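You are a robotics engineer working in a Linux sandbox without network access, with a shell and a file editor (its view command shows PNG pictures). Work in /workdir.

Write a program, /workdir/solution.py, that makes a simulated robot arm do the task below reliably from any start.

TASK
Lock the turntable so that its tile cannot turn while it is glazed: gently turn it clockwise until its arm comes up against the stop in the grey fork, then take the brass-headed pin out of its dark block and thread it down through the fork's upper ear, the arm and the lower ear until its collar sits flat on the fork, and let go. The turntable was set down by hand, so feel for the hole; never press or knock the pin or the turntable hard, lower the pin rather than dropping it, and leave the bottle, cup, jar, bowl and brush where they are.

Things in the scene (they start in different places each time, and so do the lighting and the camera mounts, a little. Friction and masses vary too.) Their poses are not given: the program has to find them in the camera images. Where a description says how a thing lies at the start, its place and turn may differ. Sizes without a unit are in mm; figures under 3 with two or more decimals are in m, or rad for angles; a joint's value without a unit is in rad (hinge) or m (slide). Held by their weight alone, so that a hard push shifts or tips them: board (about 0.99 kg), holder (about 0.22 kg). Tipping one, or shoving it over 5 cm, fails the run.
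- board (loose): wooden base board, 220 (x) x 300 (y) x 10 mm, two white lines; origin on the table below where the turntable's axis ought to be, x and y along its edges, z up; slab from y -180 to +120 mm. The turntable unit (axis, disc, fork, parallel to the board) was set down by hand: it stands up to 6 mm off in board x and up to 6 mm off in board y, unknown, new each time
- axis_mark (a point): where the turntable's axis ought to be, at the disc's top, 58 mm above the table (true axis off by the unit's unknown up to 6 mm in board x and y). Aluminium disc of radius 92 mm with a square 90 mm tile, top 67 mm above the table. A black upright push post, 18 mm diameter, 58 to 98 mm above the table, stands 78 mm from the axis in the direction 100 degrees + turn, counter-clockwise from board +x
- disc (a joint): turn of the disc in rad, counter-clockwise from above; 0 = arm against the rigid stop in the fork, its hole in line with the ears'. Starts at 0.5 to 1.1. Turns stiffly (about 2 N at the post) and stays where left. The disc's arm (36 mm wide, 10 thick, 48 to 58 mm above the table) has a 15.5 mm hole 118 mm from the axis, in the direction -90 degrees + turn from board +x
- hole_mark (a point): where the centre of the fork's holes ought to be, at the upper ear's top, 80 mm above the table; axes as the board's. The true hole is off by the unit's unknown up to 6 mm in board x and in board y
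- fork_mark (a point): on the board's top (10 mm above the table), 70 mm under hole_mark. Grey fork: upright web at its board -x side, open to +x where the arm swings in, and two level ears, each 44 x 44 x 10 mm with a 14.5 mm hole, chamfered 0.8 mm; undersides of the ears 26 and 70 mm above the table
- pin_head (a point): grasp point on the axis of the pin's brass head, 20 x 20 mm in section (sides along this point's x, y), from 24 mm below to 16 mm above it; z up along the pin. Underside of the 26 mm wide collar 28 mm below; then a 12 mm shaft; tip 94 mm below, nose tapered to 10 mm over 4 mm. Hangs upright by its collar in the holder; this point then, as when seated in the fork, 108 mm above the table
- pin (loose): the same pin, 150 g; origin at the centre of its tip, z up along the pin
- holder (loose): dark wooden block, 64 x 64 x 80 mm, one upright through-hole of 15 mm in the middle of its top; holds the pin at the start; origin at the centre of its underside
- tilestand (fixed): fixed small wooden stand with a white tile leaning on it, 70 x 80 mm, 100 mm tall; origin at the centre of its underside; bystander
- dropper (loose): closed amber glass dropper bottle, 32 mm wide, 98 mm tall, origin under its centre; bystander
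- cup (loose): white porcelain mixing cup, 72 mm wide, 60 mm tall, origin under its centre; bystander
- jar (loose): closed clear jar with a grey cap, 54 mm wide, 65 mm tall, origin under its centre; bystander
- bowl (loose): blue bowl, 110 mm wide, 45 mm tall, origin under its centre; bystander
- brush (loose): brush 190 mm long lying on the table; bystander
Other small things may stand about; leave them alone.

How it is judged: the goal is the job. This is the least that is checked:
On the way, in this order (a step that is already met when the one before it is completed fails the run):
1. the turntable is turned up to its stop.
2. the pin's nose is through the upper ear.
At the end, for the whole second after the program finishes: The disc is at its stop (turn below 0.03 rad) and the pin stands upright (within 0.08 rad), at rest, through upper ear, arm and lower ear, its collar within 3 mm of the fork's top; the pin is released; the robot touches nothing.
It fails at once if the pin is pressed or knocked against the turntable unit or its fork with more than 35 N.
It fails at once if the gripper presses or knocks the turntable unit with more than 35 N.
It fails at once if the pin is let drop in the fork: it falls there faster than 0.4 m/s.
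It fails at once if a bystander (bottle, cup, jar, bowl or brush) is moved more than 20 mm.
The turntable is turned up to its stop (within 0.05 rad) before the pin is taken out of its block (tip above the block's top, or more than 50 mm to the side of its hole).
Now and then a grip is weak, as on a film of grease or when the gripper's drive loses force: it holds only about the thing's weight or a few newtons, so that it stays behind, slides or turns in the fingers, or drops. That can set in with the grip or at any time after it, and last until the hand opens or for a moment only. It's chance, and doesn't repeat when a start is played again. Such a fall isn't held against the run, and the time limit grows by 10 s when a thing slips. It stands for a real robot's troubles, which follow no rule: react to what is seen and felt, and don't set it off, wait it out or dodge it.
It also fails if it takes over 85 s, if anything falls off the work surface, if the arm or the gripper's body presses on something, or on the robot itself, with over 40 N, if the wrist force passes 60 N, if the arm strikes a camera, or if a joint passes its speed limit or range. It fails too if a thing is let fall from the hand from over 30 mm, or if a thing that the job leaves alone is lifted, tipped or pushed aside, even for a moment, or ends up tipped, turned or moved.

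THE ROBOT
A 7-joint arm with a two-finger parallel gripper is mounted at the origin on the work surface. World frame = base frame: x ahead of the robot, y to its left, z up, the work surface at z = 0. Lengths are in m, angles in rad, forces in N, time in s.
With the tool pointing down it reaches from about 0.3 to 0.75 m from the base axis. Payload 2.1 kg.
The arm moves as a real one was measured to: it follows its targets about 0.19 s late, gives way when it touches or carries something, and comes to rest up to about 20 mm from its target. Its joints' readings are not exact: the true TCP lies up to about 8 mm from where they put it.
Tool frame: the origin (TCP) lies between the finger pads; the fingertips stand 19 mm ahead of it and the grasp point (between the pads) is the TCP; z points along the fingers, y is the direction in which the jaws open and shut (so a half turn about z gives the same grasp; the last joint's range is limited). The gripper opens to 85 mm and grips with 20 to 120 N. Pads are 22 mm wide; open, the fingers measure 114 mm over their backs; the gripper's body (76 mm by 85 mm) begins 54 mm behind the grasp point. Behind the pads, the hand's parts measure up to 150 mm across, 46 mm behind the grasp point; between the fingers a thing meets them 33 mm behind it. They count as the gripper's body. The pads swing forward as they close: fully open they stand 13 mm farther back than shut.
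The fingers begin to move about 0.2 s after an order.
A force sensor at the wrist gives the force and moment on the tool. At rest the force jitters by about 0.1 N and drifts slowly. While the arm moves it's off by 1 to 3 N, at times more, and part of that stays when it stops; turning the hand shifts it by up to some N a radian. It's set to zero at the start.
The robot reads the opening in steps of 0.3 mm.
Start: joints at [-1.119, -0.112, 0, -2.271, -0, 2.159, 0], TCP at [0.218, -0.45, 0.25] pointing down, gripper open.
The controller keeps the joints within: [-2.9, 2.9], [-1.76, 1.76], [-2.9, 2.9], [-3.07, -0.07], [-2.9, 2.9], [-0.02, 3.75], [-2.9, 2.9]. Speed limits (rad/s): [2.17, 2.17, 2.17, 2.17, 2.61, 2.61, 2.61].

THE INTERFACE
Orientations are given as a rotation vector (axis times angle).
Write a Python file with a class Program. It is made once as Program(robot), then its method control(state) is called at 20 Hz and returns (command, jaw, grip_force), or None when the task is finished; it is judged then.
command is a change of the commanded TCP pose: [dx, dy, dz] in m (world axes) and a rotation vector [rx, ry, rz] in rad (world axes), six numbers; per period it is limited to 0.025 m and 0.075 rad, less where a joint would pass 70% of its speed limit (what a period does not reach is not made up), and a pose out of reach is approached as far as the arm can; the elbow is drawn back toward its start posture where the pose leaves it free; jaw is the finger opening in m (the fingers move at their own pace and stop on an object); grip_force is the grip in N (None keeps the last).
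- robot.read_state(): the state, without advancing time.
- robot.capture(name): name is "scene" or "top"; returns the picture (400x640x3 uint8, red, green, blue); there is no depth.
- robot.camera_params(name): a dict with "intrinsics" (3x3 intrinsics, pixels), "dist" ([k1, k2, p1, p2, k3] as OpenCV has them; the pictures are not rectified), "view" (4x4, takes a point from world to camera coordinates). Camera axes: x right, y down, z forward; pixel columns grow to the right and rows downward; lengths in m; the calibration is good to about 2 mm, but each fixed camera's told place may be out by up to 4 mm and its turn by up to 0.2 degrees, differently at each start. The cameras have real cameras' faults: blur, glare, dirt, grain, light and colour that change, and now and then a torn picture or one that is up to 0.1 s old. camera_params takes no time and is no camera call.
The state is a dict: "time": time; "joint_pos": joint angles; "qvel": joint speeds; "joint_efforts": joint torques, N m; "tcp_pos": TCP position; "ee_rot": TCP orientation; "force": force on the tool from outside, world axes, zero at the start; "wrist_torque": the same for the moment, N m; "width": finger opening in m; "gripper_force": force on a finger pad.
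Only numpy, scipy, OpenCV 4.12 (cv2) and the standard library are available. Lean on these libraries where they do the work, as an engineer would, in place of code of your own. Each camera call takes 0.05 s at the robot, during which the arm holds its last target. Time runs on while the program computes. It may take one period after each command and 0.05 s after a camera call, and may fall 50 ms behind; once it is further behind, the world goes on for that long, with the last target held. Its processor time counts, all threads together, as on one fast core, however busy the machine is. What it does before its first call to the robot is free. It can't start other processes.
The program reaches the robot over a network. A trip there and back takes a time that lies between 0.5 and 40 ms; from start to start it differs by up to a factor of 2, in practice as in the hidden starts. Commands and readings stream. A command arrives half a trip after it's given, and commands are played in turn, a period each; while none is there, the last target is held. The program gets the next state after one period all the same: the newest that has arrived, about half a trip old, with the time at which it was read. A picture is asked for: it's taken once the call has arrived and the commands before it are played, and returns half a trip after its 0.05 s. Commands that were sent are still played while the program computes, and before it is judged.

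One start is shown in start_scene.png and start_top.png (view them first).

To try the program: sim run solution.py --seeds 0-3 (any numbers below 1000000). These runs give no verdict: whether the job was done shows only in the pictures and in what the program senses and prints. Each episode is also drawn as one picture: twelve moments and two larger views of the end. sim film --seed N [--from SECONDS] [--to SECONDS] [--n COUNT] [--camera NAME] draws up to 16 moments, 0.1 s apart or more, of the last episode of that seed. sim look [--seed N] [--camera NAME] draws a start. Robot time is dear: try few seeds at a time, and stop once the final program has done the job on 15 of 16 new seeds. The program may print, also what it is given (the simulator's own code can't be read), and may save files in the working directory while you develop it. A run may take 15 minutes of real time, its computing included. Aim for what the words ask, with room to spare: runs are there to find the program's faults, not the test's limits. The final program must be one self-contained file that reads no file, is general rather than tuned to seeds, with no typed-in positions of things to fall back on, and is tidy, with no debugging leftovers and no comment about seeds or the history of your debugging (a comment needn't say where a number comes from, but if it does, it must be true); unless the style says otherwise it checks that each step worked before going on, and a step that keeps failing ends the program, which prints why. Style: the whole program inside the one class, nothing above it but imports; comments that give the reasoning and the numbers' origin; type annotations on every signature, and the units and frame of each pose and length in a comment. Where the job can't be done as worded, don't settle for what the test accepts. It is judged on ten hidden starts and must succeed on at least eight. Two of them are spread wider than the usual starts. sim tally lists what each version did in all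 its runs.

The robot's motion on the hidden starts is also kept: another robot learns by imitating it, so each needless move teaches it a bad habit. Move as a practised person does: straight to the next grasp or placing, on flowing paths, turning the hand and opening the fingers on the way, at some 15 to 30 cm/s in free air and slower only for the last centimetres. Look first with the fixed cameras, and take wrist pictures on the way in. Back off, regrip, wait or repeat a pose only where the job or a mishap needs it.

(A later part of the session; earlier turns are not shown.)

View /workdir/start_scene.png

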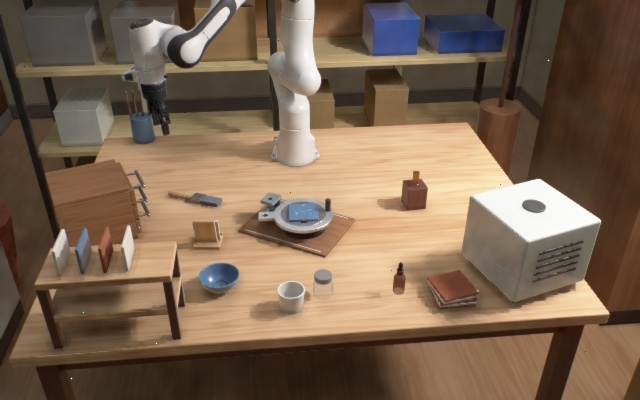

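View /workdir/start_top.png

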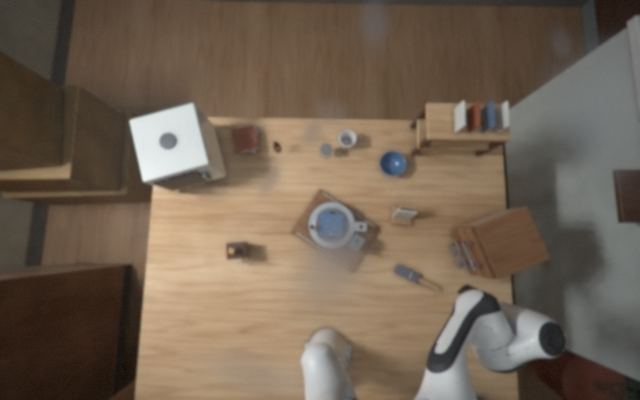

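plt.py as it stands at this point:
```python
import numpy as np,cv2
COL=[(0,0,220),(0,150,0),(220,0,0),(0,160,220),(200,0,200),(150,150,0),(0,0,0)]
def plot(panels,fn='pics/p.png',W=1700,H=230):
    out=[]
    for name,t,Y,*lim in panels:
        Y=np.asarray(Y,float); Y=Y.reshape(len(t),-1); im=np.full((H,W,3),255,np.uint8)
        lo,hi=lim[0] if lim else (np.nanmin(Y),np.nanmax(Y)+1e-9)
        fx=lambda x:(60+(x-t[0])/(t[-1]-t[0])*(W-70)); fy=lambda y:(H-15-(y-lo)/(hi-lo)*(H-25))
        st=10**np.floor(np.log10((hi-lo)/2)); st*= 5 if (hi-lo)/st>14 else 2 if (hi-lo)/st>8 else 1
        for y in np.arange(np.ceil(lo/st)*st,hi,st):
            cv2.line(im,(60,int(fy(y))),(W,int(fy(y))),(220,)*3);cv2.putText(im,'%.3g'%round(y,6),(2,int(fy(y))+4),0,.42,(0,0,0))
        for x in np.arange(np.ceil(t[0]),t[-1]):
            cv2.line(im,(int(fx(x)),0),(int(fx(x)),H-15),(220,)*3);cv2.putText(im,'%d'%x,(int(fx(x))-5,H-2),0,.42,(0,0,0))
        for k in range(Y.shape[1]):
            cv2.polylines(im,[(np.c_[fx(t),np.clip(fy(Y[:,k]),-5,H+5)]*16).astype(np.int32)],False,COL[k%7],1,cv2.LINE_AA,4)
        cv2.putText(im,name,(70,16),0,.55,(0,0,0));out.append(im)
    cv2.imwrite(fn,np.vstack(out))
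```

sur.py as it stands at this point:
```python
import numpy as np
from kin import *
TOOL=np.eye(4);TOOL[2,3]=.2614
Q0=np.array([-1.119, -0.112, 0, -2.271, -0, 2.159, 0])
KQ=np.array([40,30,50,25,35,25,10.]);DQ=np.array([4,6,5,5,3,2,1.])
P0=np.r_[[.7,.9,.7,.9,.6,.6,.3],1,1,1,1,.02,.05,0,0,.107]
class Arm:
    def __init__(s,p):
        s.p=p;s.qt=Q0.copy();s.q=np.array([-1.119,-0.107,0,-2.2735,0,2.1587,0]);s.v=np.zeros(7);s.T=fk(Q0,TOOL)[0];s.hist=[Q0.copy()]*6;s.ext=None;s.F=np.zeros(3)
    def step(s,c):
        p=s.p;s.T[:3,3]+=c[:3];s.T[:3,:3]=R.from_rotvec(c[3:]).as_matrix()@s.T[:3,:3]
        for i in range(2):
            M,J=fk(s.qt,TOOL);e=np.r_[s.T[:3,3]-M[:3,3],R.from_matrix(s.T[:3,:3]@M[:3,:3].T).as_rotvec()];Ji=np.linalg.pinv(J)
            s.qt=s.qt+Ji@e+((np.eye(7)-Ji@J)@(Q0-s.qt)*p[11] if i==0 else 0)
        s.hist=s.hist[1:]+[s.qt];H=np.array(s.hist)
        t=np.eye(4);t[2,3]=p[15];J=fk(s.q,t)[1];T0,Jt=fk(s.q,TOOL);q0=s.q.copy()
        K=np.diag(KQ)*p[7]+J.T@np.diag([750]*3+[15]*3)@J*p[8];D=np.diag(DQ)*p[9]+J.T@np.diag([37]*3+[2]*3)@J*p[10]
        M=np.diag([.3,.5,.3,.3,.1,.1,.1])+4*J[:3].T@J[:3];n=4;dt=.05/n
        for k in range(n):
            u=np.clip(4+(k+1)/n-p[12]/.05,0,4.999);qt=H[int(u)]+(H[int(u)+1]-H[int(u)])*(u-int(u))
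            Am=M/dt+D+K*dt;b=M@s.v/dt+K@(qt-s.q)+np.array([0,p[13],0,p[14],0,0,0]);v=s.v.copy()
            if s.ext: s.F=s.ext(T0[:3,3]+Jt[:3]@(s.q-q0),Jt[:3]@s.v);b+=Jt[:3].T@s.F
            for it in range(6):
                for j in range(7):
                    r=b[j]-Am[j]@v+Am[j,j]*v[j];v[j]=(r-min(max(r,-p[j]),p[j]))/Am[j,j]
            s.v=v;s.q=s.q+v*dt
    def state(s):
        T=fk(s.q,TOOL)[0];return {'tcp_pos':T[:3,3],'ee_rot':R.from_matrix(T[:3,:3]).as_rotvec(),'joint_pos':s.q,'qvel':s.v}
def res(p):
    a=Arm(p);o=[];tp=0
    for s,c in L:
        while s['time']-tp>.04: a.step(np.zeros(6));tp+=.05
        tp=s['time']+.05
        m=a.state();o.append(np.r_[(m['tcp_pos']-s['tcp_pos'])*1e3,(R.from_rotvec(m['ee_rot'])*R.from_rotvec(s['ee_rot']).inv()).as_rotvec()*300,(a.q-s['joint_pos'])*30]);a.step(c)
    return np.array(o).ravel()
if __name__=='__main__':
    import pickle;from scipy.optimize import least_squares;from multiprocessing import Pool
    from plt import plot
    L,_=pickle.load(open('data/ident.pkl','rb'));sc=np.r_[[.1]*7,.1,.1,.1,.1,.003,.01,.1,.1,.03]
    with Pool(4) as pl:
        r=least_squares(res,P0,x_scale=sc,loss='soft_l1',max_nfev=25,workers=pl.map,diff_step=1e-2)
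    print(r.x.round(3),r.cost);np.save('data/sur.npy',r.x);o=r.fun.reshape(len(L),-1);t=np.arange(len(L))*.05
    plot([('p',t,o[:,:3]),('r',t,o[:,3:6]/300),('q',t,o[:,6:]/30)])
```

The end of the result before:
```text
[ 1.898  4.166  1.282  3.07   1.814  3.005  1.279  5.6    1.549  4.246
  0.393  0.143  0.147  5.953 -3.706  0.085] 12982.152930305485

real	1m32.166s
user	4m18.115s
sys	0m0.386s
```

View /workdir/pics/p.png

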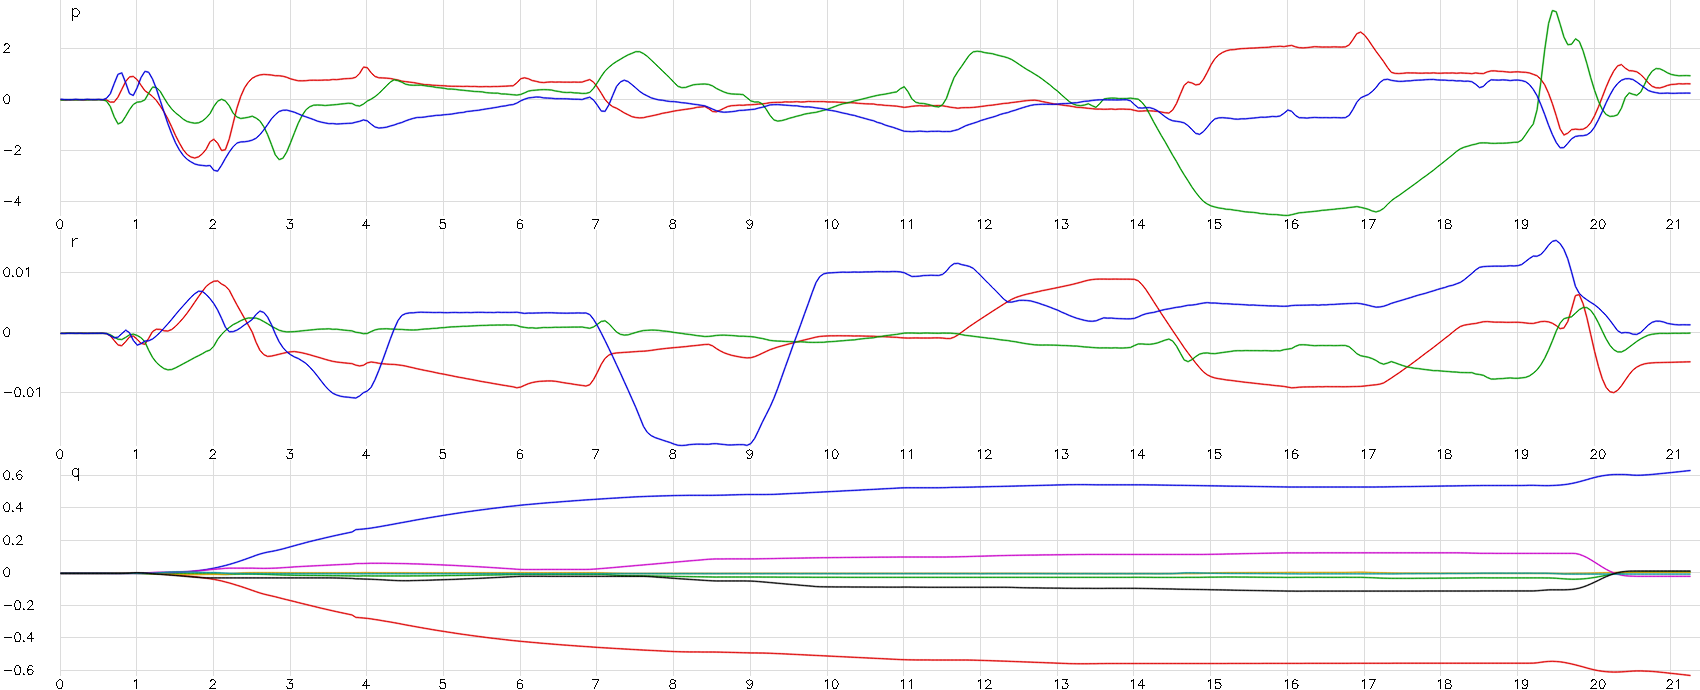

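```bash
cd /workdir; python3 - <<'E'
s=open('sur.py').read()
s=s.replace("@(Q0-s.qt)*p[11]","@((Q0-s.qt)*[0,0,1,0,0,0,0])*p[11]").replace("1,1,1,1,.02,.05,0,0,.107]","1,1,1,1,.04,.1,.3,-.2,.107]").replace("return np.array(o).ravel()","return np.array(o).ravel()").replace("K=np.diag(KQ)*p[7]","K=np.diag(KQ)")
open('sur.py','w').write(s)
E
time OMP_NUM_THREADS=1 python3 sur.py
```

View /workdir/pics/p.png

```text
[ 0.715  0.796  0.559  0.645  0.559  0.607  0.233  3.016  0.34   1.305
  0.441  0.038  0.077  1.188 -0.875  0.079] 658.36933516307

real	0m52.208s
user	2m19.095s
sys	0m0.302s
```

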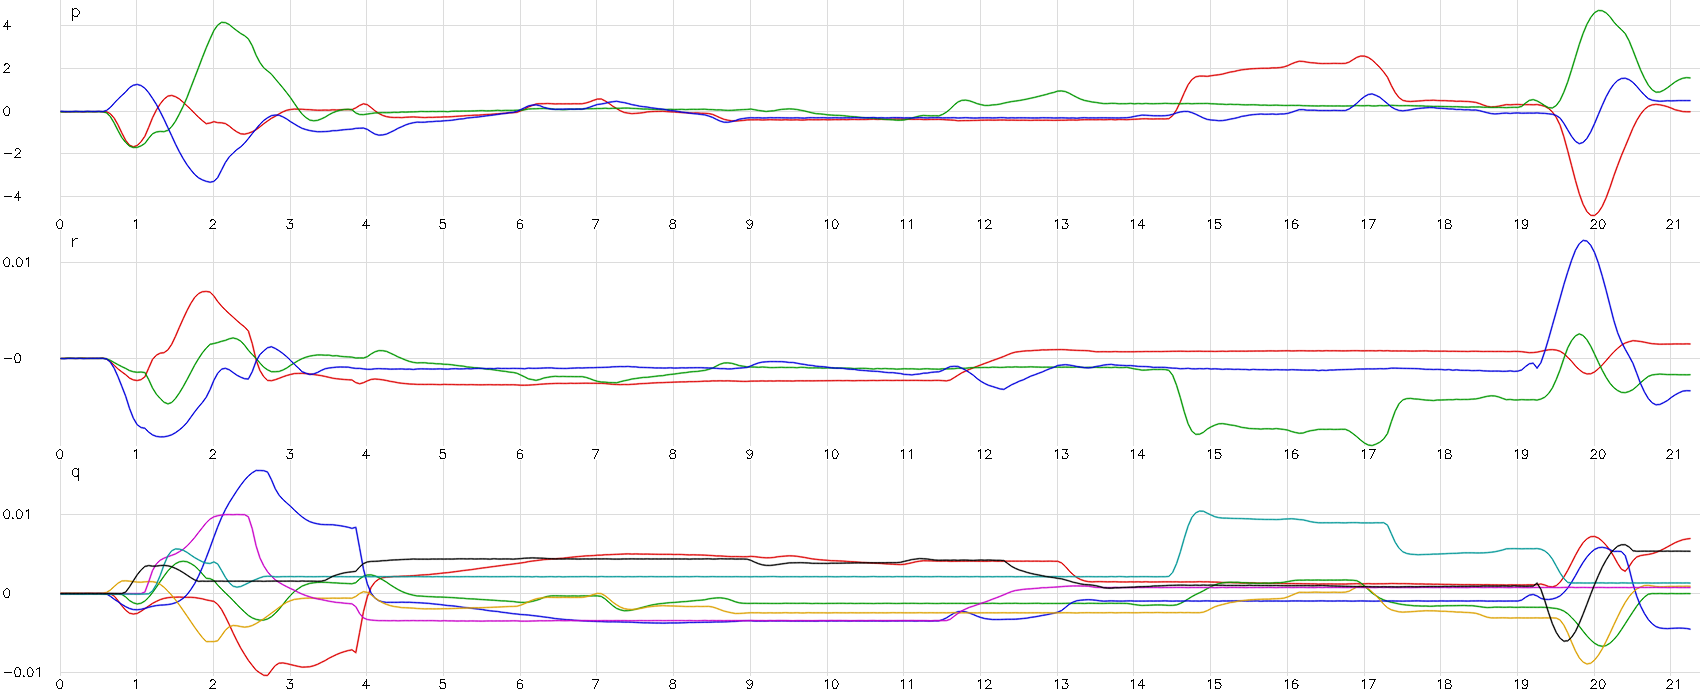

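```bash
cd /workdir; cat > tune.py <<'E'
import numpy as np,sys
from sur import *
from plt import plot
from multiprocessing import Pool
P=np.load('data/sur.npy')
def mj(n): u=np.linspace(0,1,n+1)[1:];return u**3*(10-15*u+6*u*u)
def scen(k):
    g=np.random.default_rng(k);p=fk(Q0,TOOL)[0][:3,3];ref=[];y=-1.119;tag=[]
    def go(b,y1,T,tg=0,over=0):
        nonlocal p,y
        for u in mj(int(T*20)): ref.append(np.r_[p+(b-p)*u,y+(y1-y)*u]);tag.append(tg)
        p=np.array(b);y=y1
    a=np.array([g.uniform(.42,.6),g.choice([-1,1])*g.uniform(.25,.42),.16]);ya=g.uniform(-.7,.7)
    go(np.array([.5,.1,.16]),0,2.5);go(a,ya,1.8);go(a-[0,0,.045],ya,1,1);go(p,y,.5,1);go(a+[0,0,.04],ya,1)
    b=np.array([g.uniform(.45,.65),g.uniform(-.2,.1),.2]);go(b,ya,1.7);go(b+[.002,.002,-.02],ya,1,2);go(p,y,.3,2);go(p+np.r_[g.normal(0,.003,2),0],y,.6,3);go(p,y,.4,3)
    c=p.copy();th=0
    for i in range(80):
        r=.001+th*.004/6.28;th+=.0005/max(r,.002);ref.append(np.r_[c+[r*np.cos(th),r*np.sin(th),0],y]);tag.append(4)
    return np.array(ref),np.array(tag)
DB=np.array([.008,.018,.006,.018,.016,.022,.018])
def run(a):
    k,(kp,ki,lead,dl,ff,kr,v0)=a
    ref,tag=scen(k);g=np.random.default_rng(k);p=P.copy();p[:7]*=g.uniform(.8,1.3,7);p[12]+=g.uniform(-.02,.03)
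    arm=Arm(p);cp=ref[0,:3].copy();Rr=lambda y:R.from_rotvec([0,0,y])*R.from_rotvec([np.pi,0,0]);cR=Rr(-1.119);I=np.zeros(6);E=[];F=np.zeros(6);C=[]
    for i,r in enumerate(ref):
        s=arm.state();u=max(i-dl,0);m=ref[int(u)]+(ref[min(int(u)+1,i)]-ref[int(u)])*(u-int(u))
        e=np.r_[m[:3]-s['tcp_pos'],(Rr(m[3])*R.from_rotvec(s['ee_rot']).inv()).as_rotvec()]
        v=(r-ref[max(i-1,0)])/.05;v=np.r_[v[:3],0,0,v[3]]
        I+=ki*.05*np.clip(e,-np.r_[[.004]*3,[.02]*3],np.r_[[.004]*3,[.02]*3])*np.r_[1,1,1,kr,kr,kr]/(1+(np.linalg.norm(v[:3])/.1)**2)
        J=fk(s['joint_pos'],TOOL)[1];qd=np.linalg.pinv(J)@v
        F+=.6*(ff*J@(DB*np.tanh(qd/v0))-F)
        o=kp*e*np.r_[1,1,1,kr,kr,kr]+I+lead*v+F;np_=r[:3]+o[:3];nR=R.from_rotvec(o[3:])*Rr(r[3])
        arm.step(np.r_[np_-cp,(nR*cR.inv()).as_rotvec()]);cp,cR=np_,nR;E.append(e);C.append(o)
    E=np.array(E);return E,tag,np.array(C)
if __name__=='__main__':
  with Pool(4) as pl:
    for g in [(0,2,.12,2.5,0,1,.01),(1,4,.12,2.5,0,1,.01),(1,4,.15,2.5,0,1,.01),(1,4,.15,2,0,1,.01),(1,7,.15,2.5,0,1,.01),(1.5,7,.15,2.5,0,1,.01),(2,8,.15,2.5,0,1,.01),(2,12,.15,2.5,0,1,.01),(3,12,.15,2.5,0,1,.01),(1,4,.15,2.5,.7,1,.01),(1.5,7,.15,2.5,.7,1,.01),(1.5,7,.15,2.5,.7,1,.03),(1.5,7,.15,2.5,1,1,.01),(1.5,7,.15,2.5,0,.5,.01)]:
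        o=pl.map(run,[(k,g) for k in range(8)])
        print(g,[round(float(np.sqrt(np.mean([np.mean((E[t==j,:3]**2).sum(1)) for E,t,C in o]))*1e3),2) for j in range(5)],np.round(np.mean([np.abs(E[t==2,3:5]).max() for E,t,C in o]),4))
    o=pl.map(run,[(k,(1.5,7,.15,2.5,f,1,.01)) for k in range(2) for f in (0,.7)]);t=np.arange(len(o[0][0]))*.05
    plot([('e',t,E[:,:3]*1e3,(-6,6)) for E,_,C in o]+[('c',t,C[:,:3]*1e3,(-20,20)) for E,_,C in o[:2]])
E
OMP_NUM_THREADS=1 python3 tune.py
```

View /workdir/pics/p.png

```text
(0, 2, 0.12, 2.5, 0, 1, 0.01) [13.34, 6.11, 6.2, 2.48, 3.81] 0.0276
(1, 4, 0.12, 2.5, 0, 1, 0.01) [8.19, 5.93, 4.22, 3.41, 2.94] 0.0133
(1, 4, 0.15, 2.5, 0, 1, 0.01) [9.82, 5.91, 4.24, 3.5, 2.89] 0.0133
(1, 4, 0.15, 2, 0, 1, 0.01) [9.04, 6.36, 4.63, 3.74, 2.95] 0.0134
(1, 7, 0.15, 2.5, 0, 1, 0.01) [10.17, 8.23, 5.71, 5.37, 4.27] 0.0108
(1.5, 7, 0.15, 2.5, 0, 1, 0.01) [328.79, 226.67, 678.22, 746.76, 793.94] 1.8734
(2, 8, 0.15, 2.5, 0, 1, 0.01) [606.92, 868.24, 817.63, 831.44, 818.36] 2.8128
(2, 12, 0.15, 2.5, 0, 1, 0.01) [592.65, 860.37, 813.22, 847.02, 786.96] 2.7362
(3, 12, 0.15, 2.5, 0, 1, 0.01) [711.68, 883.81, 801.64, 812.71, 812.96] 2.8994
(1, 4, 0.15, 2.5, 0.7, 1, 0.01) [11.37, 7.63, 5.4, 5.32, 2.86] 0.0139
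(1.5, 7, 0.15, 2.5, 0.7, 1, 0.01) [315.23, 189.62, 662.06, 627.1, 769.97] 1.7537
(1.5, 7, 0.15, 2.5, 0.7, 1, 0.03) [350.92, 210.83, 699.38, 765.69, 779.17] 1.8416
(1.5, 7, 0.15, 2.5, 1, 1, 0.01) [322.23, 149.75, 664.32, 653.27, 747.46] 1.7532
(1.5, 7, 0.15, 2.5, 0, 0.5, 0.01) [409.66, 239.88, 818.1, 821.12, 824.39] 2.8043
```

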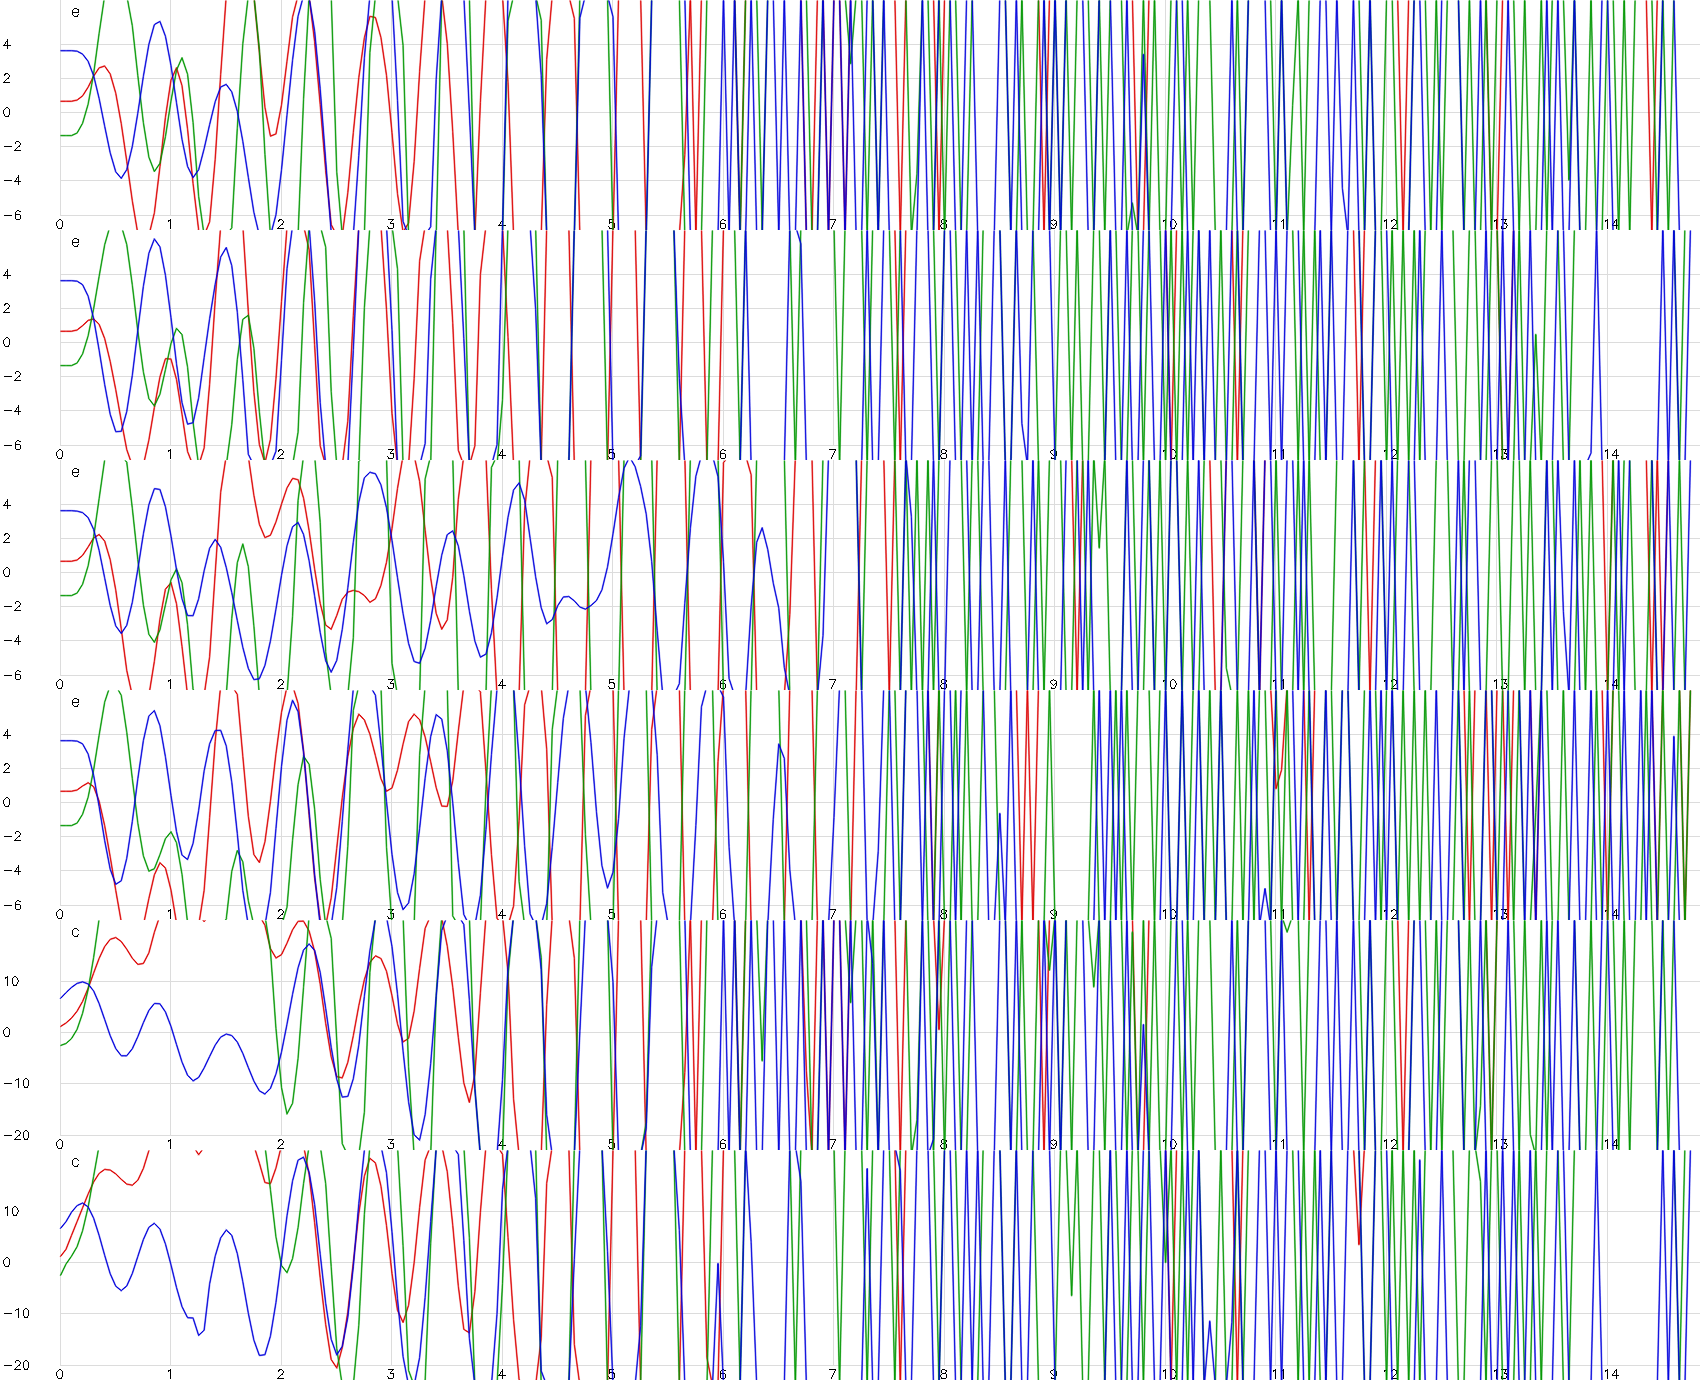

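```bash
cd /workdir; sed -i 's/+4\*J\[:3\].T@J\[:3\]/*p[16]+p[7]*J[:3].T@J[:3]/; s/^P0=.*/P0=np.r_[.715,.796,.559,.645,.559,.607,.233,3,.34,1.3,.44,.038,.077,1.19,-.875,.079,1.]/; s/.1,.1,.03\]$/.1,.1,.03,.2]/' sur.py; OMP_NUM_THREADS=1 python3 sur.py
python3 - <<'E'
s=open('tune.py').read()
s=s.replace("k,(kp,ki,lead,dl,ff,kr,v0)=a","k,(kp,ki,lead,dl,ff,ke,v0,kd,al,vs,cl)=a")
a=s.index("        I+=");b=s.index(";np_=")
s=s[:a]+'''        lim=np.r_[[cl]*3,[cl*5]*3];I+=ki*.05*np.clip(e,-lim,lim)/(1+(np.linalg.norm(v[:3])/vs)**2)
        J=fk(s['joint_pos'],TOOL)[1];qd=np.linalg.pinv(J)@(v+ke*e)
        K=np.diag(KQ)+Jf(s['joint_pos'])
        F+=min(al,1)*(ff*J@np.linalg.solve(K,P[:7]*np.tanh(qd/v0))-F)
        vm=(m-mp)/.05;mp=m;vm=np.r_[vm[:3],0,0,vm[3]]
        o=kp*e+kd*(vm-J@s['qvel'])+I+lead*v+F'''+s[b:]
s=s.replace("C=[]\n","C=[];mp=ref[0]\n").replace("DB=","def Jf(q):\n    t=np.eye(4);t[2,3]=P[15];J=fk(q,t)[1];return J.T@np.diag([750]*3+[15]*3)@J*P[8]\nDB=")
s=s[:s.index("if __name__")]+'''
def cost(o):
    r=[float(np.sqrt(np.mean([np.mean((E[t==j,:3]**2*[1,1,.3]).sum(1)) for E,t,C in o]))*1e3) for j in range(5)]
    jerk=np.mean([np.abs(np.diff(C[:,:3],2,axis=0)).mean() for E,t,C in o])*1e3
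    return np.dot(r,[.15,1,1,1,1])+3*jerk,np.round(r+[jerk],2)
def ev(g): return cost([run((k,g)) for k in range(5)])
if __name__=='__main__':
  np.set_printoptions(precision=3,suppress=True,linewidth=200)
  with Pool(4) as pl:
    mu=np.log([.4,2.5,.08,3,.7,2,.02,.05,.6,.1,.004]);sg=np.array([.5,.4,.4,.15,.25,.6,.6,.6,.3,.6,.5]);g=np.random.default_rng(0)
    for it in range(11):
        X=mu+sg*g.normal(size=(24,11));o=pl.map(ev,np.exp(X));k=np.argsort([c for c,r in o])[:6]
        mu=X[k].mean(0);sg=.65*sg+.35*X[k].std(0)*1.2;print(o[k[0]],np.exp(mu),flush=True)
    o=pl.map(run,[(k,np.exp(mu)) for k in range(5,9)]);t=np.arange(len(o[0][0]))*.05
    plot([('e',t,E[:,:3]*1e3,(-6,6)) for E,_,C in o]+[('c',t,C[:,:3]*1e3,(-20,20)) for E,_,C in o[:2]]+[('r',t,o[0][0][:,3:],(-.03,.03))])
'''
open('tune.py','w').write(s)
E
time OMP_NUM_THREADS=1 python3 tune.py
```

View /workdir/pics/p.png

```text
/workdir/sur.py:21: RuntimeWarning: overflow encountered in divide
  Am=M/dt+D+K*dt;b=M@s.v/dt+K@(qt-s.q)+np.array([0,p[13],0,p[14],0,0,0]);v=s.v.copy()
/workdir/sur.py:25: RuntimeWarning: invalid value encountered in matmul
  r=b[j]-Am[j]@v+Am[j,j]*v[j];v[j]=(r-min(max(r,-p[j]),p[j]))/Am[j,j]
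numpy/linalg/_linalg.py:2431: RuntimeWarning: invalid value encountered in det
  r = _umath_linalg.det(a, signature=signature)
Traceback (most recent call last):
  File "/workdir/sur.py", line 41, in <module>
    r=least_squares(res,P0,x_scale=sc,loss='soft_l1',max_nfev=25,workers=pl.map,diff_step=1e-2)
  File "/workdir/sur.py", line 34, in res
    m=a.state();o.append(np.r_[(m['tcp_pos']-s['tcp_pos'])*1e3,(R.from_rotvec(m['ee_rot'])*R.from_rotvec(s['ee_rot']).inv()).as_rotvec()*300,(a.q-s['joint_pos'])*30]);a.step(c)
  File "/workdir/sur.py", line 28, in state
    T=fk(s.q,TOOL)[0];return {'tcp_pos':T[:3,3],'ee_rot':R.from_matrix(T[:3,:3]).as_rotvec(),'joint_pos':s.q,'qvel':s.v}
                                                         ~~~~~~~~~~~~~^^^^^^^^^^
  File "scipy/spatial/transform/_rotation.pyx", line 1159, in scipy.spatial.transform._rotation.Rotation.from_matrix
numpy.linalg.LinAlgError: SVD did not converge
multiprocessing.pool.RemoteTraceback: 
"""
Traceback (most recent call last):
  File "/workdir/tune.py", line 44, in ev
    def ev(g): return cost([run((k,g)) for k in range(5)])
                            ~~~^^^^^^^
  File "/workdir/tune.py", line 37, in run
    arm.step(np.r_[np_-cp,(nR*cR.inv()).as_rotvec()]);cp,cR=np_,nR;E.append(e);C.append(o)
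    ~~~~~~~~^^^^^^^^^^^^^^^^^^^^^^^^^^^^^^^^^^^^^^^^^
  File "/workdir/sur.py", line 18, in step
    M=np.diag([.3,.5,.3,.3,.1,.1,.1])*p[16]+p[7]*J[:3].T@J[:3];n=4;dt=.05/n
                                      ~^^^^
IndexError: index 16 is out of bounds for axis 0 with size 16
"""

The above exception was the direct cause of the following exception:

Traceback (most recent call last):
  File "/workdir/tune.py", line 50, in <module>
    X=mu+sg*g.normal(size=(24,11));o=pl.map(ev,np.exp(X));k=np.argsort([c for c,r in o])[:6]
                                     ~~~~~~^^^^^^^^^^^^^^
IndexError: index 16 is out of bounds for axis 0 with size 16

real	0m0.644s
user	0m0.588s
sys	0m0.125s
```

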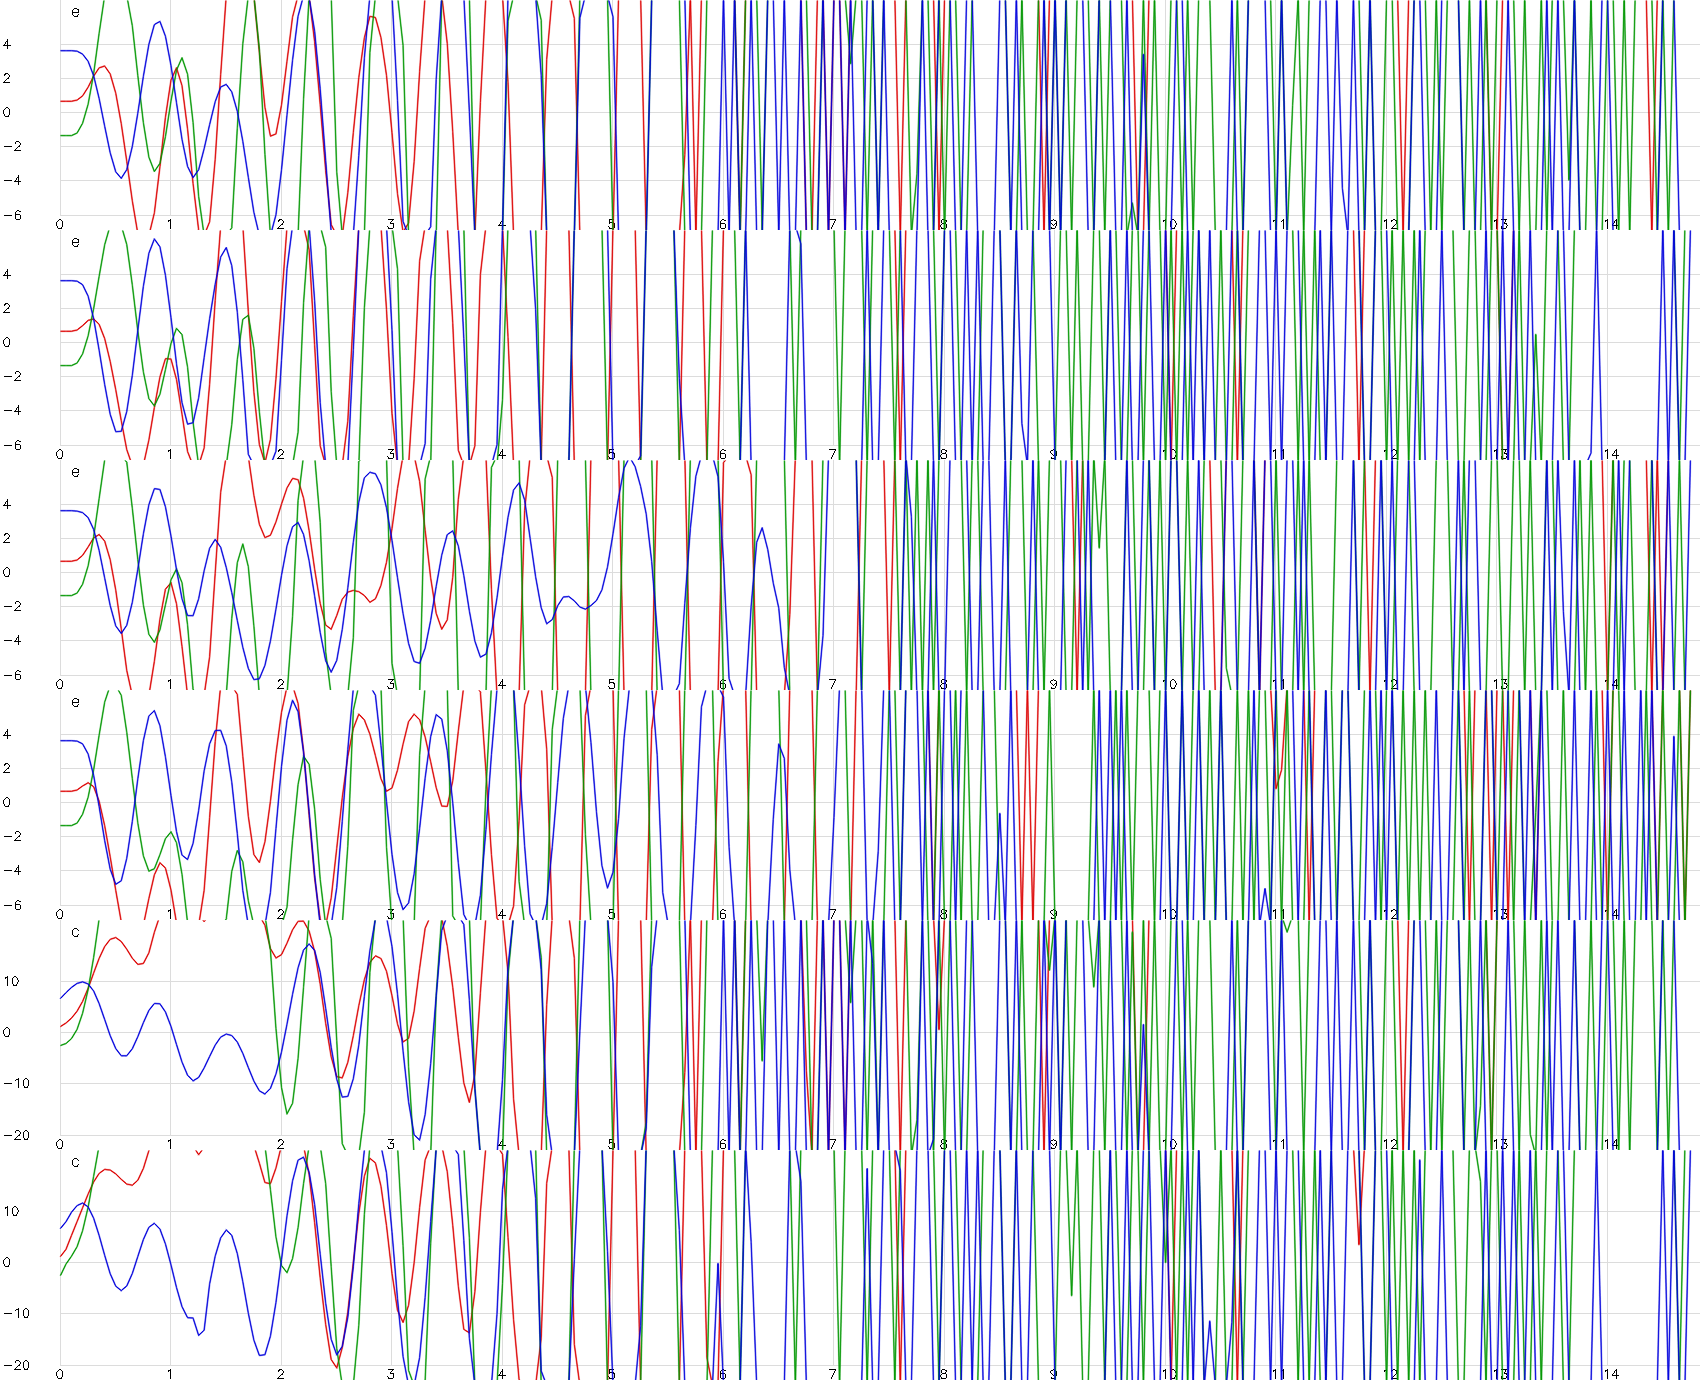

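```bash
cd /workdir; sed -i "s/x_scale=sc,/x_scale=sc,bounds=(np.r_[[.05]*13*np.array([1]*11+[.1,.1]),-5,-5,0,.2],np.inf),/" sur.py; OMP_NUM_THREADS=1 python3 sur.py && time OMP_NUM_THREADS=1 python3 tune.py
```

View /workdir/pics/p.png

```text
[ 0.6    0.721  0.479  0.632  0.557  0.577  0.227  1.302  0.289  1.029
  0.256  0.037  0.107  1.064 -0.763  0.097  0.308] 473.346387964339
(np.float64(8.105684673682681), array([6.34, 1.89, 1.69, 1.23, 1.85, 0.17])) [0.43  1.797 0.069 2.848 0.57  1.723 0.029 0.04  0.621 0.079 0.005]
(np.float64(8.804982763576476), array([9.43, 2.04, 1.78, 1.24, 1.72, 0.2 ])) [0.415 1.437 0.066 2.818 0.66  1.973 0.028 0.03  0.626 0.041 0.006]
(np.float64(8.273888157931315), array([5.32, 2.14, 1.56, 1.42, 1.5 , 0.29])) [0.602 1.387 0.066 3.029 0.651 2.531 0.028 0.023 0.604 0.024 0.005]
(np.float64(7.856532960572145), array([6.09, 1.91, 1.66, 1.17, 1.61, 0.19])) [0.648 1.237 0.061 3.048 0.649 2.82  0.037 0.019 0.527 0.028 0.004]
(np.float64(7.69281563898293), array([5.51, 1.74, 1.61, 1.29, 1.72, 0.17])) [0.71  1.355 0.057 3.342 0.66  2.528 0.042 0.017 0.524 0.038 0.005]
(np.float64(7.862656827236208), array([5.78, 1.97, 1.75, 1.09, 1.6 , 0.2 ])) [0.693 1.124 0.059 3.371 0.663 3.147 0.038 0.022 0.501 0.05  0.005]
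(np.float64(7.138129896944861), array([5.46, 1.59, 1.61, 1.16, 1.46, 0.16])) [0.665 1.096 0.05  3.527 0.704 6.155 0.041 0.018 0.386 0.032 0.004]
(np.float64(7.624817246013981), array([5.7 , 1.7 , 1.48, 1.26, 1.55, 0.26])) [0.656 1.076 0.043 3.385 0.729 6.171 0.042 0.018 0.409 0.045 0.003]
(np.float64(7.496440527267493), array([5.31, 2.07, 1.41, 1.2 , 1.45, 0.19])) [0.627 1.087 0.044 3.515 0.783 4.269 0.03  0.016 0.386 0.042 0.003]
(np.float64(7.292785450153506), array([5.86, 1.8 , 1.55, 1.15, 1.54, 0.13])) [0.57  1.137 0.036 3.677 0.908 3.352 0.03  0.013 0.354 0.094 0.003]
(np.float64(7.096597231509537), array([6.1 , 1.6 , 1.42, 1.19, 1.38, 0.2 ])) [0.528 1.248 0.032 3.665 0.97  4.269 0.03  0.019 0.361 0.07  0.002]

real	3m47.357s
user	13m51.481s
sys	0m0.254s
```

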